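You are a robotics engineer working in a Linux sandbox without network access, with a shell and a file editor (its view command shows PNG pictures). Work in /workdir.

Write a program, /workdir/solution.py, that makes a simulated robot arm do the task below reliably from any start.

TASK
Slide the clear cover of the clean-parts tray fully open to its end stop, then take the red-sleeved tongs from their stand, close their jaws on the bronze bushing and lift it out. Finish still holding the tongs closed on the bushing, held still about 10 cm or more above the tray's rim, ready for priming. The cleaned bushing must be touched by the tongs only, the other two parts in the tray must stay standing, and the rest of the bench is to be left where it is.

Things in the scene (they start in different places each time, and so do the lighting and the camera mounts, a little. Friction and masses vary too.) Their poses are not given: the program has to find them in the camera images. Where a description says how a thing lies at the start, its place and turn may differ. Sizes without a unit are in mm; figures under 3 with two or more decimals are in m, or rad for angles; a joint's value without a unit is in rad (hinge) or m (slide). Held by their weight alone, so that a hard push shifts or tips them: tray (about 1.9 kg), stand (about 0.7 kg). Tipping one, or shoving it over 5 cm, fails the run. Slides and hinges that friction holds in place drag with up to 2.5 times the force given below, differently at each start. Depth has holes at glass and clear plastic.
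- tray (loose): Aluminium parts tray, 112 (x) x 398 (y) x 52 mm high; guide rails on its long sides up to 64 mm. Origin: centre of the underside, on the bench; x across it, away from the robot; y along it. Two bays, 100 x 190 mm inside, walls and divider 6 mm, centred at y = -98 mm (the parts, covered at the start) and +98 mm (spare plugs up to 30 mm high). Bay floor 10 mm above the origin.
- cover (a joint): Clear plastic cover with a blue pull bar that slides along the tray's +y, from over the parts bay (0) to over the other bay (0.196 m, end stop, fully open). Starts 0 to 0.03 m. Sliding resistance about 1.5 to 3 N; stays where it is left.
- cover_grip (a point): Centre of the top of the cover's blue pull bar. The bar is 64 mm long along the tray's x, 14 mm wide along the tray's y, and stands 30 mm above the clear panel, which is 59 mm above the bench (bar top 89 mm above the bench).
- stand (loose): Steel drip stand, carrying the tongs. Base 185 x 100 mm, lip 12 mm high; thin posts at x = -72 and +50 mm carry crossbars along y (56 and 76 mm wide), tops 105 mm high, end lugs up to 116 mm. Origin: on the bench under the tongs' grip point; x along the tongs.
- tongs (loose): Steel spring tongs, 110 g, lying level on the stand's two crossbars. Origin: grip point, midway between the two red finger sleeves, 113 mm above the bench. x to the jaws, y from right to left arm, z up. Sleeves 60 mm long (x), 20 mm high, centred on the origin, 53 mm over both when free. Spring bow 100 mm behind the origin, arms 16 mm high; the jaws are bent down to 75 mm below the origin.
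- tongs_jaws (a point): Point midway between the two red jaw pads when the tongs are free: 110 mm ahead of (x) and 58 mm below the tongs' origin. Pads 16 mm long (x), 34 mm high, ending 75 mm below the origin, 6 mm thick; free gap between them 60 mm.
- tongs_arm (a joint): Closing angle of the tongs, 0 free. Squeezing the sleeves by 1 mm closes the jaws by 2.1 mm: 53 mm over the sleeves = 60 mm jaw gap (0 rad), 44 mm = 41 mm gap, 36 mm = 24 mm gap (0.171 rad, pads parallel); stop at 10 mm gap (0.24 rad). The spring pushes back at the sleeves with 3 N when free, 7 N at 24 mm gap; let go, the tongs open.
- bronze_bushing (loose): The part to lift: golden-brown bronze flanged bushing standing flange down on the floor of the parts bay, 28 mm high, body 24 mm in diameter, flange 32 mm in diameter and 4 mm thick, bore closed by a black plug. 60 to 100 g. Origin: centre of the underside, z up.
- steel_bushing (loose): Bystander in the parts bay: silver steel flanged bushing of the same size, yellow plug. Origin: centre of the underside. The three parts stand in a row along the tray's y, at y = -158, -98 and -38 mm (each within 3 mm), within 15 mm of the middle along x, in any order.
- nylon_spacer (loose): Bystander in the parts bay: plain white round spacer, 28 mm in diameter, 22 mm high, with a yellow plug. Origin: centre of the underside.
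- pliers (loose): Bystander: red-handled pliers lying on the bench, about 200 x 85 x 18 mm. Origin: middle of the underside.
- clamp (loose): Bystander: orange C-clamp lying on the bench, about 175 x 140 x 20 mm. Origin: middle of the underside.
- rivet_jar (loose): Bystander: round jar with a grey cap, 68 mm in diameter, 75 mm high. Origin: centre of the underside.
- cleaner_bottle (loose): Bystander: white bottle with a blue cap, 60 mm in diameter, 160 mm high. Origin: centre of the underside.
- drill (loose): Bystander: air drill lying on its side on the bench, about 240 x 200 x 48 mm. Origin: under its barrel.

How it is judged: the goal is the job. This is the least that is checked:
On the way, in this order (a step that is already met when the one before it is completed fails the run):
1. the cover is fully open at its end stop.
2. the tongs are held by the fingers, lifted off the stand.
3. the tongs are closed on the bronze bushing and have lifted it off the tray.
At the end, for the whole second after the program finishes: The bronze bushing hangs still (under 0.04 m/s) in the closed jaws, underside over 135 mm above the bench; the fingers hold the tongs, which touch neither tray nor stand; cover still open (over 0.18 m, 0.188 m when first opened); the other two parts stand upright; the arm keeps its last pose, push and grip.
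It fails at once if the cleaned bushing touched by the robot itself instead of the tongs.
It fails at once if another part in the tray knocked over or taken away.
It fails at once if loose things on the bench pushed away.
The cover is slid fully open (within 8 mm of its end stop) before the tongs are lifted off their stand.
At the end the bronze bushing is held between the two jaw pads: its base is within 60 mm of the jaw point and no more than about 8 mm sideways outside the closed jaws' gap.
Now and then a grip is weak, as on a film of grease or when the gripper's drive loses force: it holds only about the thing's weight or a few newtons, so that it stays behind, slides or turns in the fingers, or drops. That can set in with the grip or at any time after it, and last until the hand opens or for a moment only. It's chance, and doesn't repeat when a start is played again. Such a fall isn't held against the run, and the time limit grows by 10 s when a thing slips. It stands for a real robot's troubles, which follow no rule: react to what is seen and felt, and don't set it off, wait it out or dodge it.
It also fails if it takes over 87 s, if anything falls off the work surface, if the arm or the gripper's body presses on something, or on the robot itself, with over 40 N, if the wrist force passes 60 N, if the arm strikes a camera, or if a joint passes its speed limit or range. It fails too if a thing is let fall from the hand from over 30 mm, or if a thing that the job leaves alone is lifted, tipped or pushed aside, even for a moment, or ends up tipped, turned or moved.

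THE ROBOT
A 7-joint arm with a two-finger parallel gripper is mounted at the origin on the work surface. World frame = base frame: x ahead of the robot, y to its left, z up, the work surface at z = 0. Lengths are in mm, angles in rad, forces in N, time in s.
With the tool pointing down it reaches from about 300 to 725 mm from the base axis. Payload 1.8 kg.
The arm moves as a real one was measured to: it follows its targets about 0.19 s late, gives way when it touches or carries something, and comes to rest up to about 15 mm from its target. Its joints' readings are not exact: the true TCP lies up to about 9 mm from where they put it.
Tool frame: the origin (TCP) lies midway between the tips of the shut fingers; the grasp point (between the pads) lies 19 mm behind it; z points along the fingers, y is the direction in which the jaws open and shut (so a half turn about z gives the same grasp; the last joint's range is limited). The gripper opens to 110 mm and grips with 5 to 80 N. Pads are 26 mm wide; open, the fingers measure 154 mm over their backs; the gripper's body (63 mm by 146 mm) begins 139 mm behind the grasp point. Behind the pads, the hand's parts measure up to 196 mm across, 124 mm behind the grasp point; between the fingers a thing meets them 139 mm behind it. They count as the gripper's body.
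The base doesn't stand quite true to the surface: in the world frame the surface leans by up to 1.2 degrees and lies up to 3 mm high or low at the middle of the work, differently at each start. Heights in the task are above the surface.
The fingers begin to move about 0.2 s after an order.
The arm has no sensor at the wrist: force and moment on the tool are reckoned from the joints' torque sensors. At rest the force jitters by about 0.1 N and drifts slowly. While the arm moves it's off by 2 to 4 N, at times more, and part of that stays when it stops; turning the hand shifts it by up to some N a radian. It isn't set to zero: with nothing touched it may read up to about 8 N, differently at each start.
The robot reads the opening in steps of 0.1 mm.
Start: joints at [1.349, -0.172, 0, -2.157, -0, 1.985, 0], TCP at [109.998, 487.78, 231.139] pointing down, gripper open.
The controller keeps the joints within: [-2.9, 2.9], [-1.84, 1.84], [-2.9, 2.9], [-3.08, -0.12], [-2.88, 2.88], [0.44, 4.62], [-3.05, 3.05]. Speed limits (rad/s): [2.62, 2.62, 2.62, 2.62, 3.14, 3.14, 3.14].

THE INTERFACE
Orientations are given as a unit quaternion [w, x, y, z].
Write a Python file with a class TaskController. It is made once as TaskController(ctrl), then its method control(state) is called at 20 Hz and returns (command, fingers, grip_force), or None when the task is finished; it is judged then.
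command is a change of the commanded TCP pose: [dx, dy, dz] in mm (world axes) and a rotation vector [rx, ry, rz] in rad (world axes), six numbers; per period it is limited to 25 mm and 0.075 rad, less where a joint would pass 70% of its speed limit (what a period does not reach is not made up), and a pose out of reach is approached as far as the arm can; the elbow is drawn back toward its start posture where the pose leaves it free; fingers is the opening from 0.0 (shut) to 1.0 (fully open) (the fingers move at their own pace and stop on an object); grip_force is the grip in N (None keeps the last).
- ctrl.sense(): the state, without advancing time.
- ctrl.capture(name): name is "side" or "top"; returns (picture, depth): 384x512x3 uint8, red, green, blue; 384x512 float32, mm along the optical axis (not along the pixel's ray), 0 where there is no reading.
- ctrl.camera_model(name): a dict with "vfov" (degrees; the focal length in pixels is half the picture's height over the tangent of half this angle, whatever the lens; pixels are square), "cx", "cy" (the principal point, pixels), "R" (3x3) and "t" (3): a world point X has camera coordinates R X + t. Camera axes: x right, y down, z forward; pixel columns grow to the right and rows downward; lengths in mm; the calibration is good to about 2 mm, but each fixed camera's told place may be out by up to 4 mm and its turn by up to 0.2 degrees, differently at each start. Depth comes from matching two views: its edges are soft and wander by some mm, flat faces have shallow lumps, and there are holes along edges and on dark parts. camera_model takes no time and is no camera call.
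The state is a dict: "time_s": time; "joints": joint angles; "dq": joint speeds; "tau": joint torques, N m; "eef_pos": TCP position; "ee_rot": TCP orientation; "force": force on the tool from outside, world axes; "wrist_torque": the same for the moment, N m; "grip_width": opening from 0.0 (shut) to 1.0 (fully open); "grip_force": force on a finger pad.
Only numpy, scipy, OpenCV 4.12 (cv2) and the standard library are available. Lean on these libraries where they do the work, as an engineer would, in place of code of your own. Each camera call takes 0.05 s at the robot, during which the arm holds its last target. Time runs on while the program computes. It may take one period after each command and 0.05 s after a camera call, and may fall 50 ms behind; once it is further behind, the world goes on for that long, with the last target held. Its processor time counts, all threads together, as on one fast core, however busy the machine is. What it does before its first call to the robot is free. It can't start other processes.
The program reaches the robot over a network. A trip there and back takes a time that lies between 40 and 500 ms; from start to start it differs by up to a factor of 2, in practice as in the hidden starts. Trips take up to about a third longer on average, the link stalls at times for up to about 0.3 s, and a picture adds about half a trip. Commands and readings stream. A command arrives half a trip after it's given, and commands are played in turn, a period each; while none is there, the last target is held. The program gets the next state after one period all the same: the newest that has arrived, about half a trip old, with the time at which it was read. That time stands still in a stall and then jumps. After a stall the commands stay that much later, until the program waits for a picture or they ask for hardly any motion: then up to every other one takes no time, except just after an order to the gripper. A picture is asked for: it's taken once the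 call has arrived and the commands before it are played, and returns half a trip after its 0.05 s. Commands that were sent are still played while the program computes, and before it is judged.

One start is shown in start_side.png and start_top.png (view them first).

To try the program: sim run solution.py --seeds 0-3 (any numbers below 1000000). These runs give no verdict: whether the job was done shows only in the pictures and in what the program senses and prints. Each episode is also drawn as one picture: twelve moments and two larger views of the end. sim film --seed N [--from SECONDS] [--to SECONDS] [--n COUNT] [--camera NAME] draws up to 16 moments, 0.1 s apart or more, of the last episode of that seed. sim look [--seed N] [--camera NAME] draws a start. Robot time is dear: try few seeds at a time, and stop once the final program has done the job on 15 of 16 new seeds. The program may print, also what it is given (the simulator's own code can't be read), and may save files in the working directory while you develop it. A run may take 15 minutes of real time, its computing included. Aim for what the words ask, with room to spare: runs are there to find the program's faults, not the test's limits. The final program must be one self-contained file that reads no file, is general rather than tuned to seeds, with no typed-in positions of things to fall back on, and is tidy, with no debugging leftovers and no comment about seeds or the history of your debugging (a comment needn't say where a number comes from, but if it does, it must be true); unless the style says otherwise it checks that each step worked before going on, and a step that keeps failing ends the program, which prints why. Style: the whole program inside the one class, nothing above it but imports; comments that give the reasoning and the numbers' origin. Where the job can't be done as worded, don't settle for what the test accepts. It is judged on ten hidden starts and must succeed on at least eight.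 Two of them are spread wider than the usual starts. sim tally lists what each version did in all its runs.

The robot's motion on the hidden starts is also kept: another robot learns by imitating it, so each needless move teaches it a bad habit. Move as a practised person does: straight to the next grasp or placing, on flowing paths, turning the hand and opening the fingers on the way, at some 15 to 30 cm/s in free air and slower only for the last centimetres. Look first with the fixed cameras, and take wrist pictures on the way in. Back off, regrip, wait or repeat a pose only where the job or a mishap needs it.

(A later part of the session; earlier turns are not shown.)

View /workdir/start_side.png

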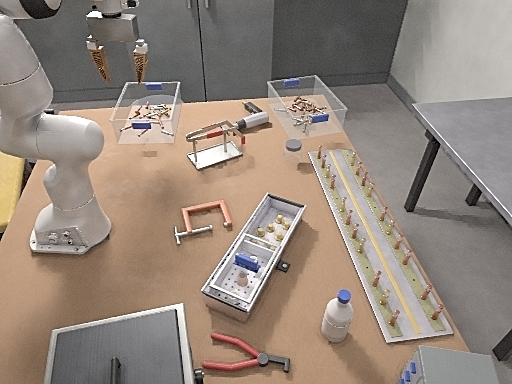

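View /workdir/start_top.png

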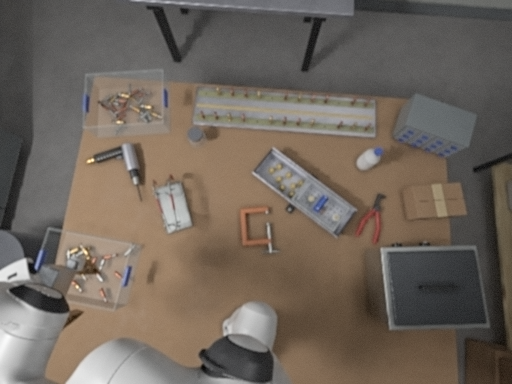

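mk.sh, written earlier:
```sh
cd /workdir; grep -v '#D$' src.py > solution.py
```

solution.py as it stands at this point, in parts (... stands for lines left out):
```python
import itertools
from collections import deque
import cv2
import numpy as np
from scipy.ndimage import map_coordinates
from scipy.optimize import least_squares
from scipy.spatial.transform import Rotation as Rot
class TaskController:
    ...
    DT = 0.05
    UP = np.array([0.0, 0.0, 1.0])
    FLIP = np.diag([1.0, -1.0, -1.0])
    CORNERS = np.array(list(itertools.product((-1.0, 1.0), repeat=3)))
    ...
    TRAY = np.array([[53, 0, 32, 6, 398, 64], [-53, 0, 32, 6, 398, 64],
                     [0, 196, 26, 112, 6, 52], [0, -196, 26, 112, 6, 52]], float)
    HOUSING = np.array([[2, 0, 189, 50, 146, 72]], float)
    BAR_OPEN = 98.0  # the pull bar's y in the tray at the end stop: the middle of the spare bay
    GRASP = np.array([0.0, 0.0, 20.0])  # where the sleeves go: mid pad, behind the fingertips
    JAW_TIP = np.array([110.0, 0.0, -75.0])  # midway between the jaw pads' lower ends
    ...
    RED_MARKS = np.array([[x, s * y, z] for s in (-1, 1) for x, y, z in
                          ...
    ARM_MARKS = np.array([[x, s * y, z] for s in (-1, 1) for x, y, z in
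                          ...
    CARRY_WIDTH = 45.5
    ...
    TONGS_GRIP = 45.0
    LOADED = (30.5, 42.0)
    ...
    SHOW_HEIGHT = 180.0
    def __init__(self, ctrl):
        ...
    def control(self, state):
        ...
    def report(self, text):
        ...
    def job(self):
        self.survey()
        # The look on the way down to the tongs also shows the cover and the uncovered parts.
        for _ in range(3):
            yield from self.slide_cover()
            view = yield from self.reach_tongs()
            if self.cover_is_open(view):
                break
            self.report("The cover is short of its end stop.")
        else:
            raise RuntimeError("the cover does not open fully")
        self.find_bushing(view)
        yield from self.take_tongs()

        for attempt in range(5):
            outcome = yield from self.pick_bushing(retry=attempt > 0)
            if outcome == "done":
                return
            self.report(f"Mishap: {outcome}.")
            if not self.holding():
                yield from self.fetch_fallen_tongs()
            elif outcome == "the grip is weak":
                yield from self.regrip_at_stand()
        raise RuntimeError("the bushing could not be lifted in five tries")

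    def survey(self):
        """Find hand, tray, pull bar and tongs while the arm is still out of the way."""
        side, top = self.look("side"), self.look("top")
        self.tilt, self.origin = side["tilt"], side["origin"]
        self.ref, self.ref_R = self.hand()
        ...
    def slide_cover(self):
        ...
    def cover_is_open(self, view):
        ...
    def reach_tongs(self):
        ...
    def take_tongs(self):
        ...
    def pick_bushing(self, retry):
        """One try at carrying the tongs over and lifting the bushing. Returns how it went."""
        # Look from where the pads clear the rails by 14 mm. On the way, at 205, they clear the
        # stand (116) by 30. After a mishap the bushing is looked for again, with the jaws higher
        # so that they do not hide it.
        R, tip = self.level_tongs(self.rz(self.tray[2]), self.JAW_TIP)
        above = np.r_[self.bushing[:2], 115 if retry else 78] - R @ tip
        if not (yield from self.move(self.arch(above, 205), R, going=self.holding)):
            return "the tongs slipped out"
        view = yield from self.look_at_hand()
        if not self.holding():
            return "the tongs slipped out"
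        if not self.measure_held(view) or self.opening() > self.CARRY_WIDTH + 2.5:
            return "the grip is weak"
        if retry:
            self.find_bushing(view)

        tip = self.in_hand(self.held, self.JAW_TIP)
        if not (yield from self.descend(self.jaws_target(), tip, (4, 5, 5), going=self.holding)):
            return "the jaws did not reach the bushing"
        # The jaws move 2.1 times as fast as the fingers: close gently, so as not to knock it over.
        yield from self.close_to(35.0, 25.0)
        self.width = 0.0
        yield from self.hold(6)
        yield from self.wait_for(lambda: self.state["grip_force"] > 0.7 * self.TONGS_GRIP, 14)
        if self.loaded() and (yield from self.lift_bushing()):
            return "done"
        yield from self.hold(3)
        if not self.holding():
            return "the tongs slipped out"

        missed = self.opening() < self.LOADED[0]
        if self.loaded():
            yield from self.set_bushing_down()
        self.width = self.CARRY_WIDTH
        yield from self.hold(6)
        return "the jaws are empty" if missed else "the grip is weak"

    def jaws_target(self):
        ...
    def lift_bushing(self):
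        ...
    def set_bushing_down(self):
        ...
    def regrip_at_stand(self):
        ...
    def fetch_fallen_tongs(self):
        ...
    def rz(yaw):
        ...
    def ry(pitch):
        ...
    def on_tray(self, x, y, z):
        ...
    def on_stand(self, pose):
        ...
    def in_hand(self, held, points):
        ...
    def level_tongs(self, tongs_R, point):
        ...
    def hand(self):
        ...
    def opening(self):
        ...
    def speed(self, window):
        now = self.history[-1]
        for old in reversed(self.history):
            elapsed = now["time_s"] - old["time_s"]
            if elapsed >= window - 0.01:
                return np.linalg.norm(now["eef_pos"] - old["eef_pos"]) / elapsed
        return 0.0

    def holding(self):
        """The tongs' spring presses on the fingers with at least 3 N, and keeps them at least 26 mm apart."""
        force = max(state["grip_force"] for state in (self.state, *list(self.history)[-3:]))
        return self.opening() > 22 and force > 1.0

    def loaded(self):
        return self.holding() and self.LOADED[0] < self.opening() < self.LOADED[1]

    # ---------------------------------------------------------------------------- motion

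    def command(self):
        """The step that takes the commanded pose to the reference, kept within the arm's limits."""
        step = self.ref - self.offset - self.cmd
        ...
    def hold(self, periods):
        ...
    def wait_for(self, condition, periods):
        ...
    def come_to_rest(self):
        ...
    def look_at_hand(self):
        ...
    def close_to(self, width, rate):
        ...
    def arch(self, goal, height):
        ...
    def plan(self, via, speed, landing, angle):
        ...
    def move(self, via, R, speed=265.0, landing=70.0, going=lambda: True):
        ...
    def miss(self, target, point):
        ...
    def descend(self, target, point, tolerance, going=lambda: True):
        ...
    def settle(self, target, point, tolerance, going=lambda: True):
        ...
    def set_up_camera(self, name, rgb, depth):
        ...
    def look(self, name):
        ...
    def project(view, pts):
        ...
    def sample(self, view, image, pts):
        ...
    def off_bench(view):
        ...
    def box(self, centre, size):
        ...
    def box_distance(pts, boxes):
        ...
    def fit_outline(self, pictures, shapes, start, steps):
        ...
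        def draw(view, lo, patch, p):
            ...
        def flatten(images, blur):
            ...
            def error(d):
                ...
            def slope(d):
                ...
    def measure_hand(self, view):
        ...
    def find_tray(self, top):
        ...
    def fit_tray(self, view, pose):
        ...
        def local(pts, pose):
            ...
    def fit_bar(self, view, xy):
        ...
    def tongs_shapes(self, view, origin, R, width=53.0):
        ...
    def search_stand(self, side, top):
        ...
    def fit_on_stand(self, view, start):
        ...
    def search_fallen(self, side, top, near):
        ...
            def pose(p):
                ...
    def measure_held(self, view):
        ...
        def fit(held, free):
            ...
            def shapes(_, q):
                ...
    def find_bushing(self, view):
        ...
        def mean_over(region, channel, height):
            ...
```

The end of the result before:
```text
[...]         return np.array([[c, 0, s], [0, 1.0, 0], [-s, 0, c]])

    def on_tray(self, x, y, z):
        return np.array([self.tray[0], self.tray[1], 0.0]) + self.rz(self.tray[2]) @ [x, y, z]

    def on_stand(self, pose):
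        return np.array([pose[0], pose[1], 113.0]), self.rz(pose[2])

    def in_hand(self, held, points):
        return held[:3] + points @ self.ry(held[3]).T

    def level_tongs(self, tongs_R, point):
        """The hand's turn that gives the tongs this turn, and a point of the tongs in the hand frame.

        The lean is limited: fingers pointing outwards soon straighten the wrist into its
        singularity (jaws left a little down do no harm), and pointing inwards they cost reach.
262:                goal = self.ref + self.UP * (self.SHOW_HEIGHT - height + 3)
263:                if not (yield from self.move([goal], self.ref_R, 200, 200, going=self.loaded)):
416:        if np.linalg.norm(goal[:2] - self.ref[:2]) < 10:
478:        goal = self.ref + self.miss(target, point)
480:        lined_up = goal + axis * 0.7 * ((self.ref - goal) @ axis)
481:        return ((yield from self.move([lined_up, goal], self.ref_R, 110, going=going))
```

```bash
cd /workdir; python3 - <<'E'
s=open('src.py').read()
def rep(a,b):
    global s
    assert s.count(a)==1,a
    s=s.replace(a,b)
rep('''        for attempt in range(5):
            outcome = yield from self.pick_bushing(retry=attempt > 0)
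            if outcome == "done":
                return
            self.report(f"Mishap: {outcome}.")
            if not self.holding():
                yield from self.fetch_fallen_tongs()
            elif outcome == "the grip is weak":
                yield from self.regrip_at_stand()
        raise RuntimeError("the bushing could not be lifted in five tries")
''','''        outcome = yield from self.pick_bushing(retry=False)
        for _ in range(4):
            if outcome == "done":
                break
            self.report(f"Mishap: {outcome}.")
            if not self.holding():
                yield from self.fetch_fallen_tongs()
            elif outcome == "the grip is weak":
                yield from self.regrip_at_stand()
            outcome = yield from self.pick_bushing(retry=True)
        if outcome != "done":
            raise RuntimeError(f"the bushing could not be lifted in five tries; in the last, {outcome}")
''')
rep('''        if self.loaded():
            yield from self.set_bushing_down()''','''        if not missed and self.opening() < self.LOADED[1]:
            yield from self.set_bushing_down()''')
rep('''    def holding(self):
        """The tongs' spring presses on the fingers with at least 3 N, and keeps them at least 26 mm apart."""
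        force = max(state["grip_force"] for state in (self.state, *list(self.history)[-3:]))
        return self.opening() > 22 and force > 1.0

    def loaded(self):
        return self.holding() and self.LOADED[0] < self.opening() < self.LOADED[1]
''','''    def squeeze(self):
        """The force on the pads, bridging dips of a reading or two."""
        return max(state["grip_force"] for state in (self.state, *list(self.history)[-3:]))

    def holding(self):
        """The tongs press on the fingers with at least 3 N, and keep them at least 26 mm apart."""
        return self.opening() > 22 and self.squeeze() > 1.0

    def loaded(self):
        """The jaws are shut on a part: the spring alone gives under 9 N at such an opening."""
        return self.LOADED[0] < self.opening() < self.LOADED[1] and self.squeeze() > 12
''')
open('src.py','w').write(s)
E
bash mk.sh; sim run solution.py --seeds 100-107 | grep -v printed
```

```text
seed 100: ran (23.22 s, 0.14 s of it while the program computed)
  peaks (forces smoothed over 0.04 s; joint_speed as a share of its limit): {'wrist_N': 6.06, 'joint_speed': 0.27}
    21.8 s: Done: the bushing hangs in the tongs 183 mm above the bench.
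seed 101: ran (22.85 s, 0.14 s of it while the program computed)
  peaks (forces smoothed over 0.04 s; joint_speed as a share of its limit): {'wrist_N': 5.76, 'joint_speed': 0.24}
    21.4 s: Done: the bushing hangs in the tongs 183 mm above the bench.
seed 102: ran (22.27 s, 0.14 s of it while the program computed)
  peaks (forces smoothed over 0.04 s; joint_speed as a share of its limit): {'wrist_N': 7.78, 'joint_speed': 0.43}
    20.9 s: Done: the bushing hangs in the tongs 180 mm above the bench.
seed 103: ran (22.28 s, 0.14 s of it while the program computed)
  peaks (forces smoothed over 0.04 s; joint_speed as a share of its limit): {'wrist_N': 6.78, 'joint_speed': 0.27}
    20.9 s: Done: the bushing hangs in the tongs 182 mm above the bench.
seed 104: ran (21.92 s, 0.13 s of it while the program computed)
  peaks (forces smoothed over 0.04 s; joint_speed as a share of its limit): {'wrist_N': 9.52, 'joint_speed': 0.34}
    20.5 s: Done: the bushing hangs in the tongs 180 mm above the bench.
seed 105: ran (22.93 s, 0.17 s of it while the program computed)
  peaks (forces smoothed over 0.04 s; joint_speed as a share of its limit): {'wrist_N': 5.37, 'joint_speed': 0.3}
    21.6 s: Done: the bushing hangs in the tongs 184 mm above the bench.
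seed 106: ran (22.79 s, 0.14 s of it while the program computed)
  peaks (forces smoothed over 0.04 s; joint_speed as a share of its limit): {'wrist_N': 5.47, 'joint_speed': 0.29}
    21.4 s: Done: the bushing hangs in the tongs 180 mm above the bench.
seed 107: ran (22.29 s, 0.19 s of it while the program computed)
  peaks (forces smoothed over 0.04 s; joint_speed as a share of its limit): {'wrist_N': 5.02, 'joint_speed': 0.24}
    20.9 s: Done: the bushing hangs in the tongs 183 mm above the bench.
seed 100 drawn, picture: /workdir/pics/film_35_100.png
seed 101 drawn, picture: /workdir/pics/film_35_101.png
seed 102 drawn, picture: /workdir/pics/film_35_102.png
seed 103 drawn, picture: /workdir/pics/film_35_103.png
seed 104 drawn, picture: /workdir/pics/film_35_104.png
seed 105 drawn, picture: /workdir/pics/film_35_105.png
seed 106 drawn, picture: /workdir/pics/film_35_106.png
seed 107 drawn, picture: /workdir/pics/film_35_107.png
8 run
```

```bash
cd /workdir; sim run solution.py --seeds 108-115 | grep -v "printed\|drawn"; sim tally | tail -8; python3 - <<'E'
import cv2,glob,numpy as np
for n,r in (('e1.png',range(100,108)),('e2.png',range(108,116))):
    L=[]
    for s in r:
        I=cv2.imread(sorted(glob.glob('pics/film_*_%d.png'%s))[-1]);J=cv2.resize(I[800:1125,800:1120],None,fx=1.5,fy=1.5,interpolation=cv2.INTER_CUBIC)
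        K=cv2.resize(np.hstack([I[30:225,80:240],I[480:675,980:1140]]),None,fx=1.5,fy=1.5,interpolation=cv2.INTER_CUBIC)
        cv2.putText(J,str(s),(5,22),0,.8,(0,255,255),2);L.append(np.vstack([K,J]))
    cv2.imwrite(n,np.vstack([np.hstack(L[:4]),np.hstack(L[4:])]))
E
```

View /workdir/e1.png

View /workdir/e2.png

```text
seed 108: ran (22.06 s, 0.15 s of it while the program computed)
  peaks (forces smoothed over 0.04 s; joint_speed as a share of its limit): {'wrist_N': 6.17, 'joint_speed': 0.28}
    20.7 s: Done: the bushing hangs in the tongs 184 mm above the bench.
seed 109: ran (21.75 s, 0.14 s of it while the program computed)
  peaks (forces smoothed over 0.04 s; joint_speed as a share of its limit): {'wrist_N': 7.0, 'joint_speed': 0.25}
    20.4 s: Done: the bushing hangs in the tongs 184 mm above the bench.
seed 110: ran (22.92 s, 0.14 s of it while the program computed)
  peaks (forces smoothed over 0.04 s; joint_speed as a share of its limit): {'wrist_N': 5.44, 'joint_speed': 0.26}
    21.6 s: Done: the bushing hangs in the tongs 183 mm above the bench.
seed 111: ran (22.27 s, 0.15 s of it while the program computed)
  peaks (forces smoothed over 0.04 s; joint_speed as a share of its limit): {'wrist_N': 5.08, 'joint_speed': 0.27}
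    20.9 s: Done: the bushing hangs in the tongs 185 mm above the bench.
seed 112: ran (24.57 s, 0.15 s of it while the program computed)
  peaks (forces smoothed over 0.04 s; joint_speed as a share of its limit): {'wrist_N': 6.31, 'joint_speed': 0.28}
    23.2 s: Done: the bushing hangs in the tongs 184 mm above the bench.
seed 113: ran (21.07 s, 0.14 s of it while the program computed)
  peaks (forces smoothed over 0.04 s; joint_speed as a share of its limit): {'wrist_N': 6.22, 'joint_speed': 0.38}
    19.7 s: Done: the bushing hangs in the tongs 182 mm above the bench.
seed 114: ran (21.62 s, 0.15 s of it while the program computed)
  peaks (forces smoothed over 0.04 s; joint_speed as a share of its limit): {'wrist_N': 8.72, 'joint_speed': 0.23}
    20.3 s: Done: the bushing hangs in the tongs 180 mm above the bench.
seed 115: ran (21.92 s, 0.14 s of it while the program computed)
  peaks (forces smoothed over 0.04 s; joint_speed as a share of its limit): {'wrist_N': 8.17, 'joint_speed': 0.46}
    20.6 s: Done: the bushing hangs in the tongs 185 mm above the bench.
8 run
version 6, dev.py: 1 runs, on seeds 13; peak wrist force 5 N, highest fall 110 mm, largest shift of a thing to be left alone 0 mm
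version 7, dev.py: 1 runs, on seeds 14; peak wrist force 6 N, highest fall 64 mm, largest shift of a thing to be left alone 8 mm
version 8, dev.py: 2 runs, on seeds 14,16; peak wrist force 6 N, highest fall 52 mm, largest shift of a thing to be left alone 12 mm
version 9, dev.py: 1 runs, on seeds 15; peak wrist force 9 N, highest fall 122 mm, largest shift of a thing to be left alone 0 mm
version 10, dev.py: 1 runs, on seeds 17; peak wrist force 8 N, highest fall 48 mm, largest shift of a thing to be left alone 0 mm
version 11, dev.py: 2 runs, on seeds 18-19; peak wrist force 7 N, highest fall 0 mm, largest shift of a thing to be left alone 4 mm
version 12, dev.py: 4 runs, on seeds 17,20-22; peak wrist force 7 N, highest fall 0 mm, largest shift of a thing to be left alone 1 mm
version 13, solution.py as it stands: 16 runs, on seeds 100-115; peak wrist force 10 N, highest fall 0 mm, largest shift of a thing to be left alone 3 mm
```

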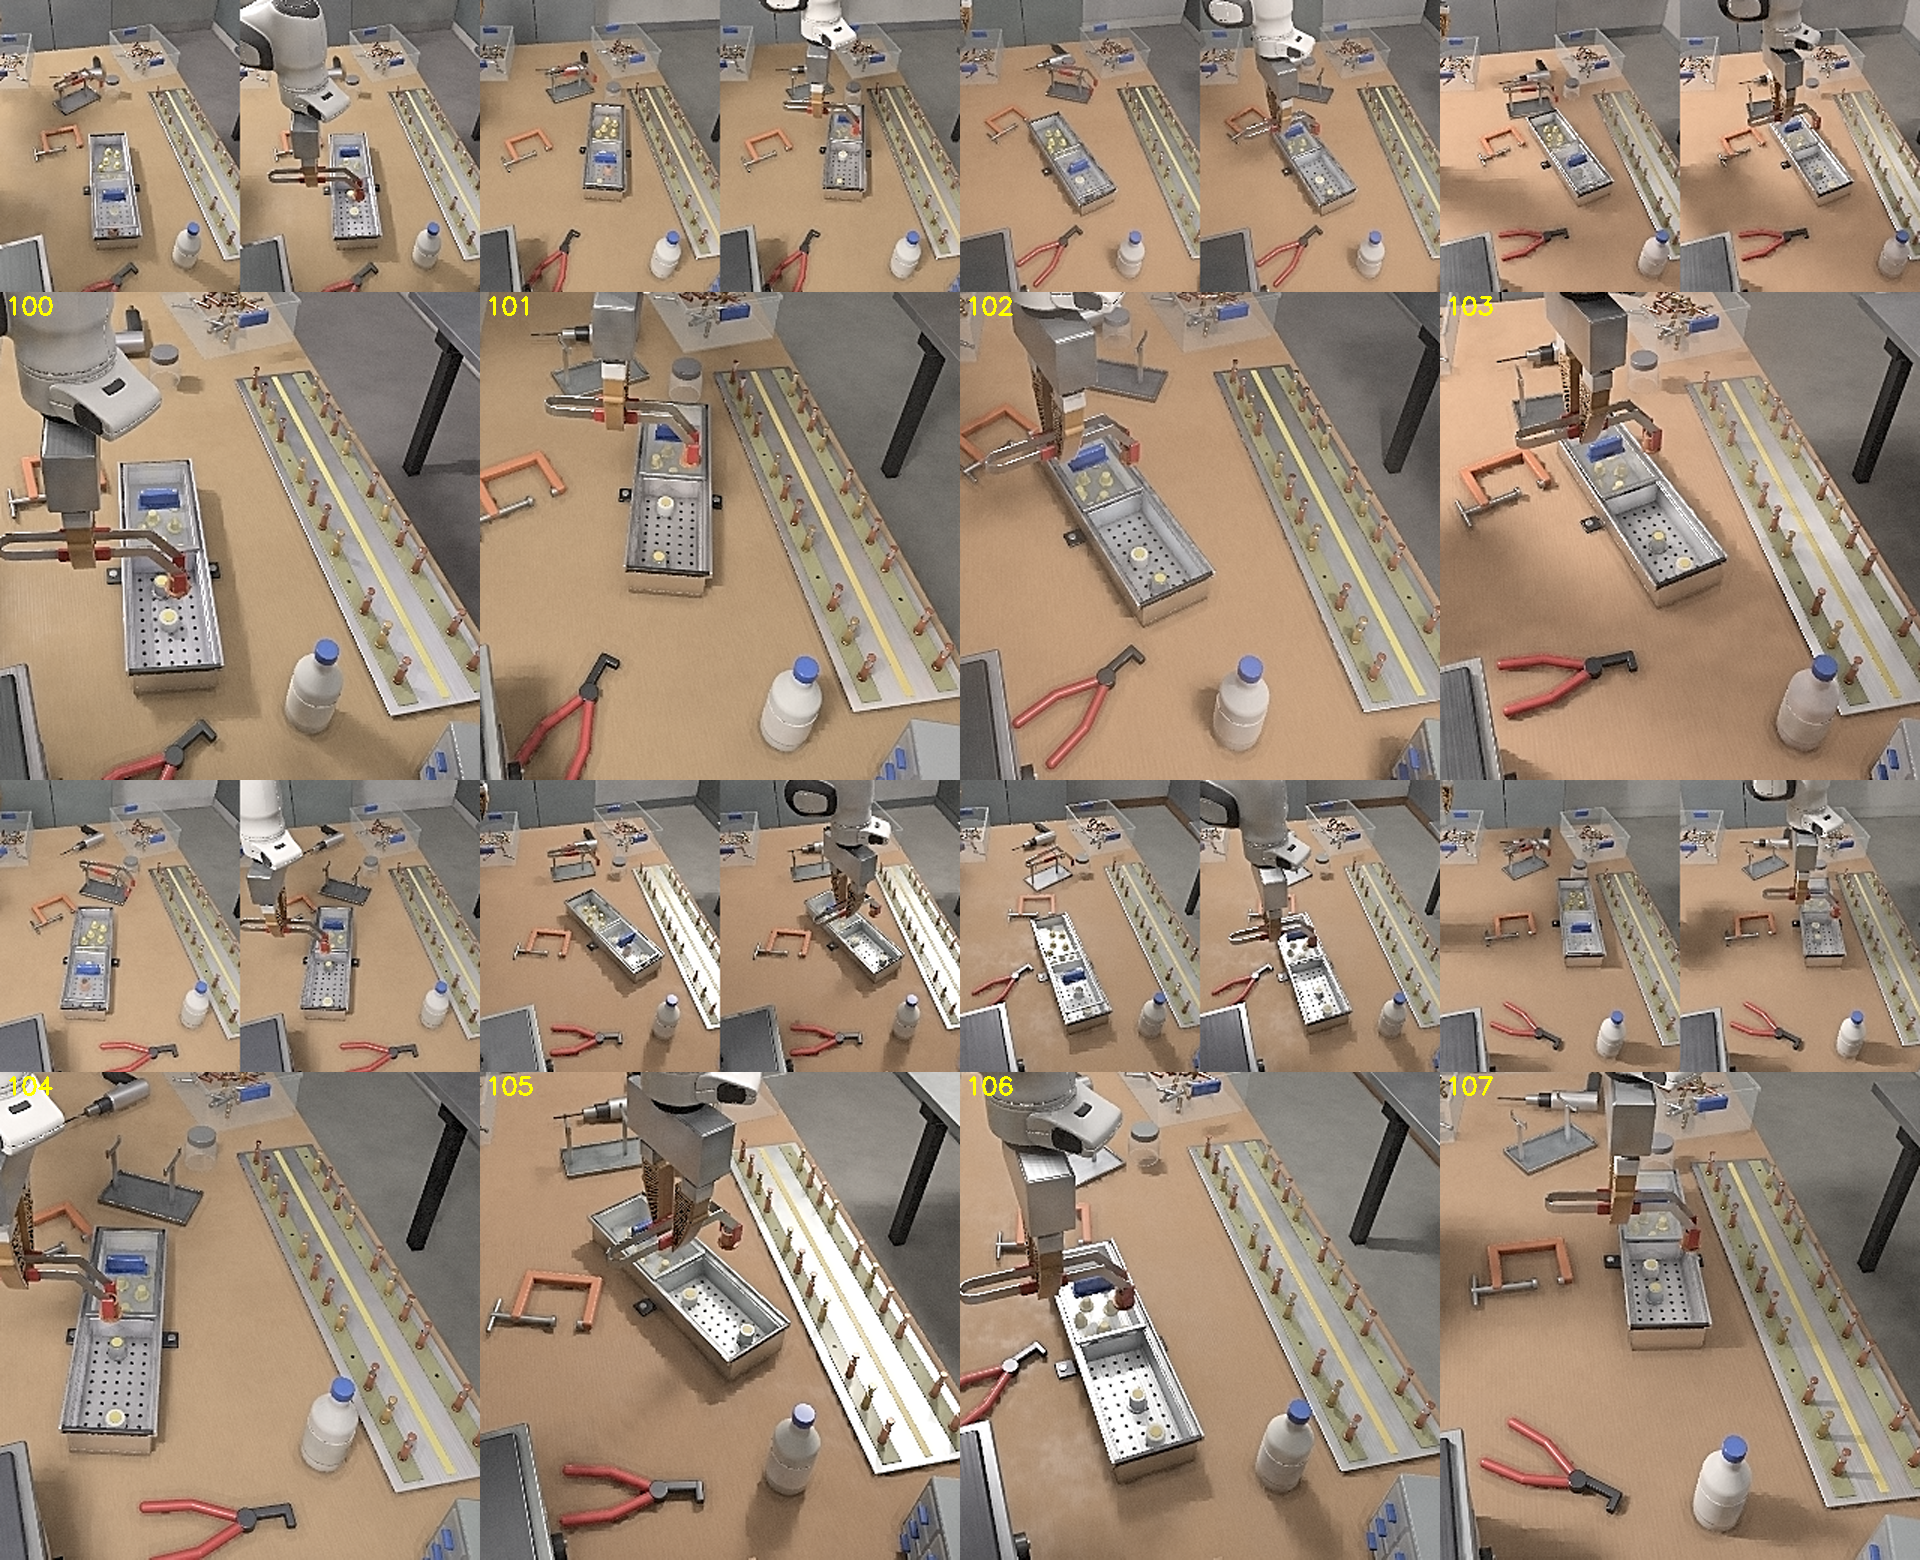

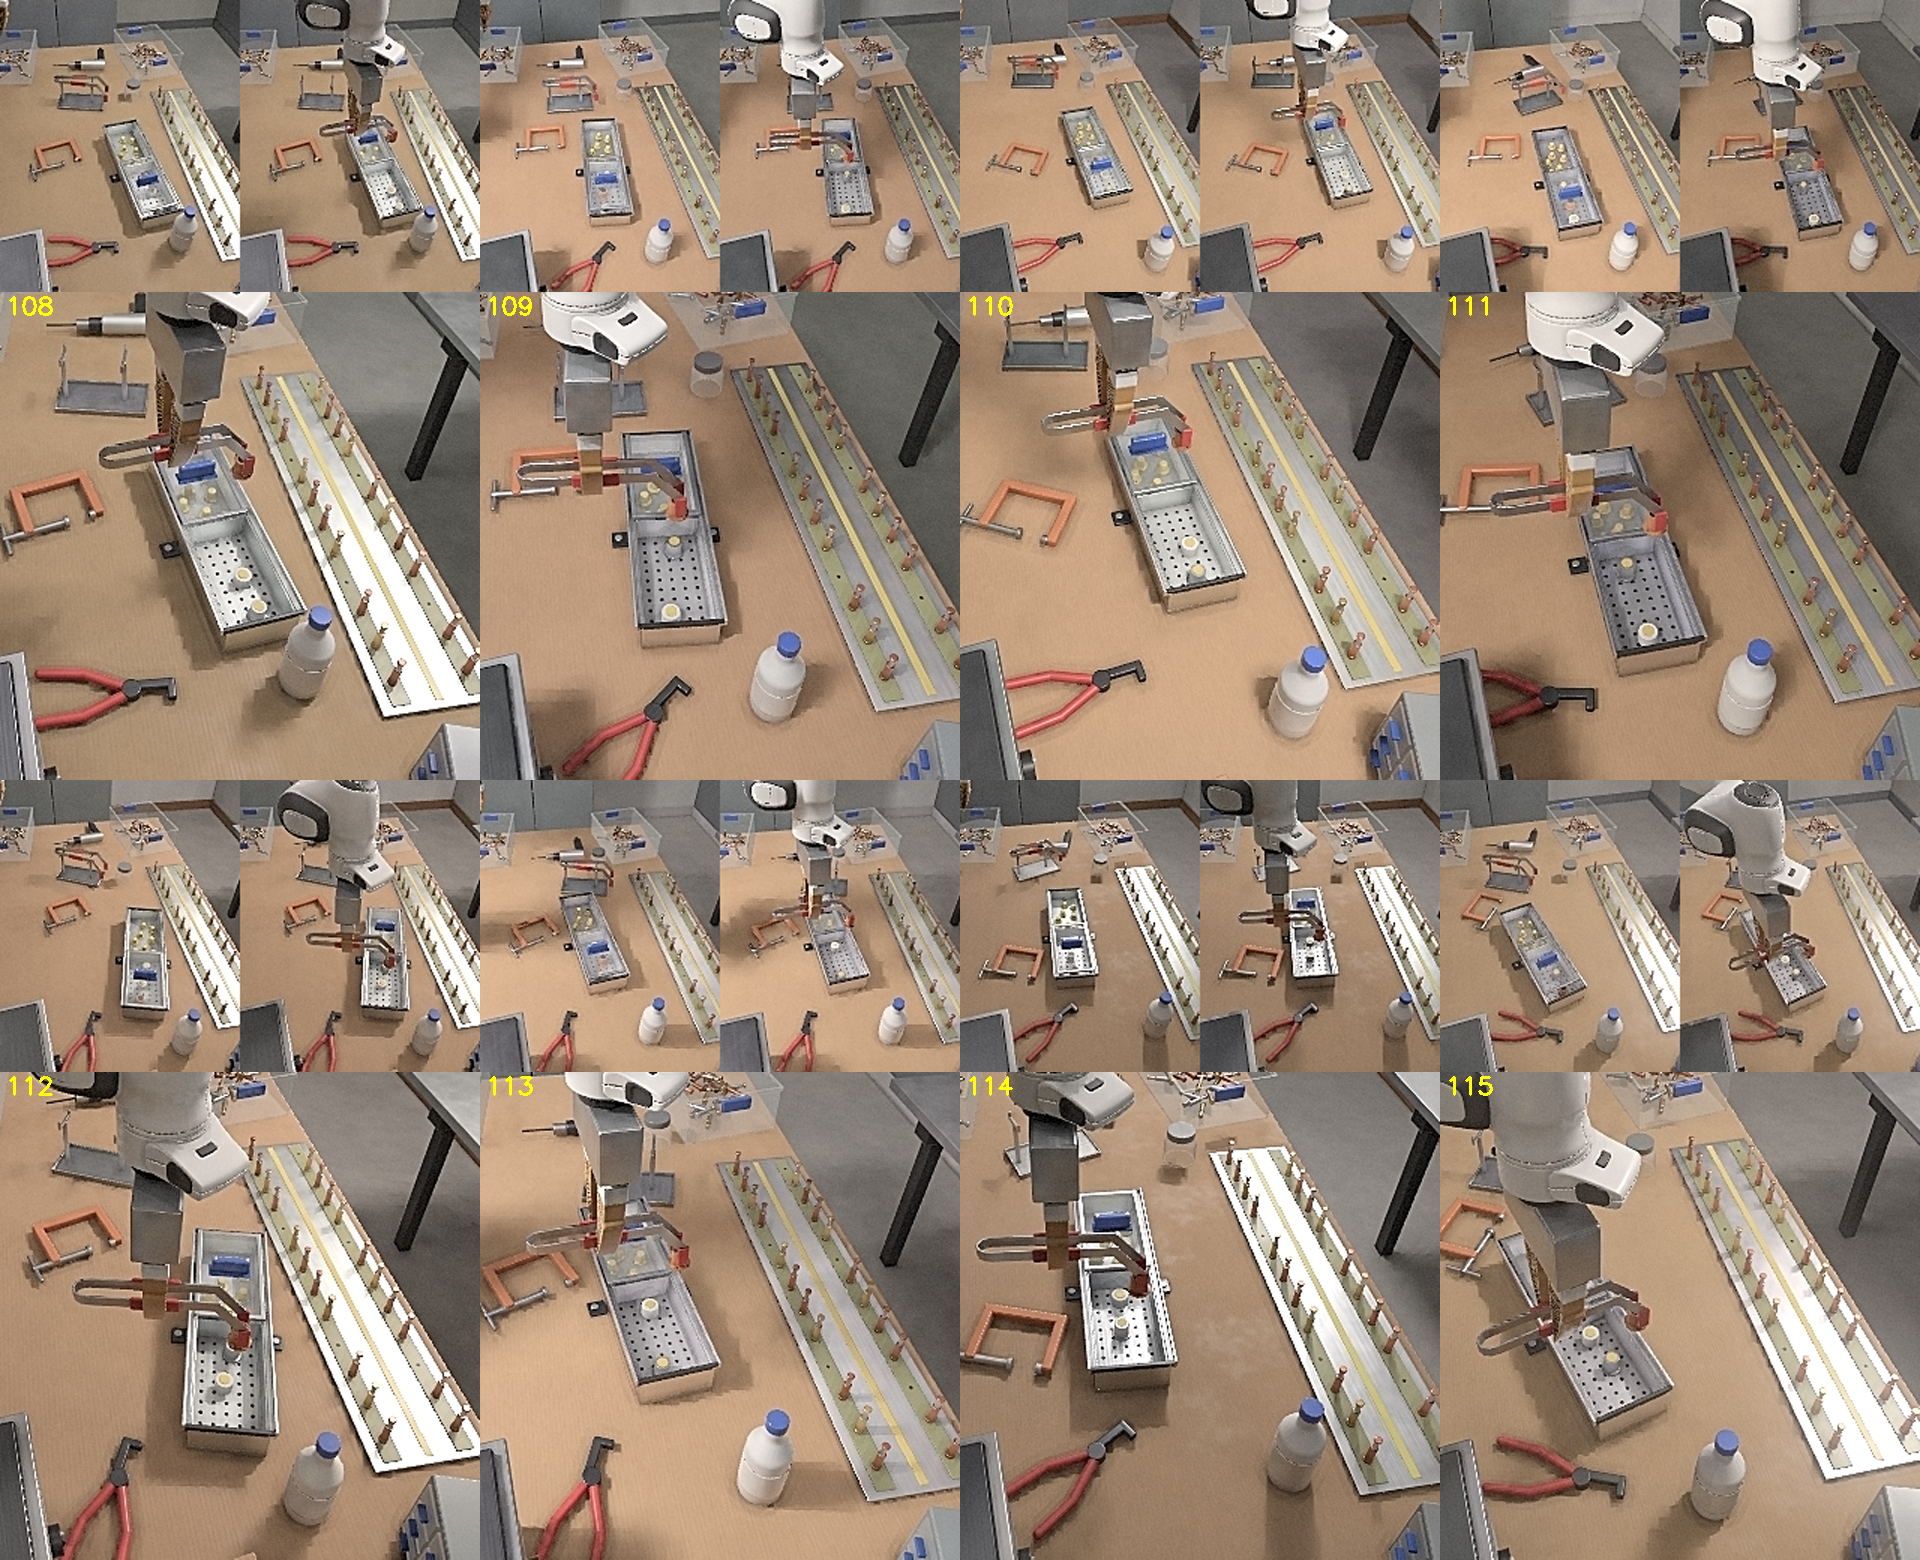

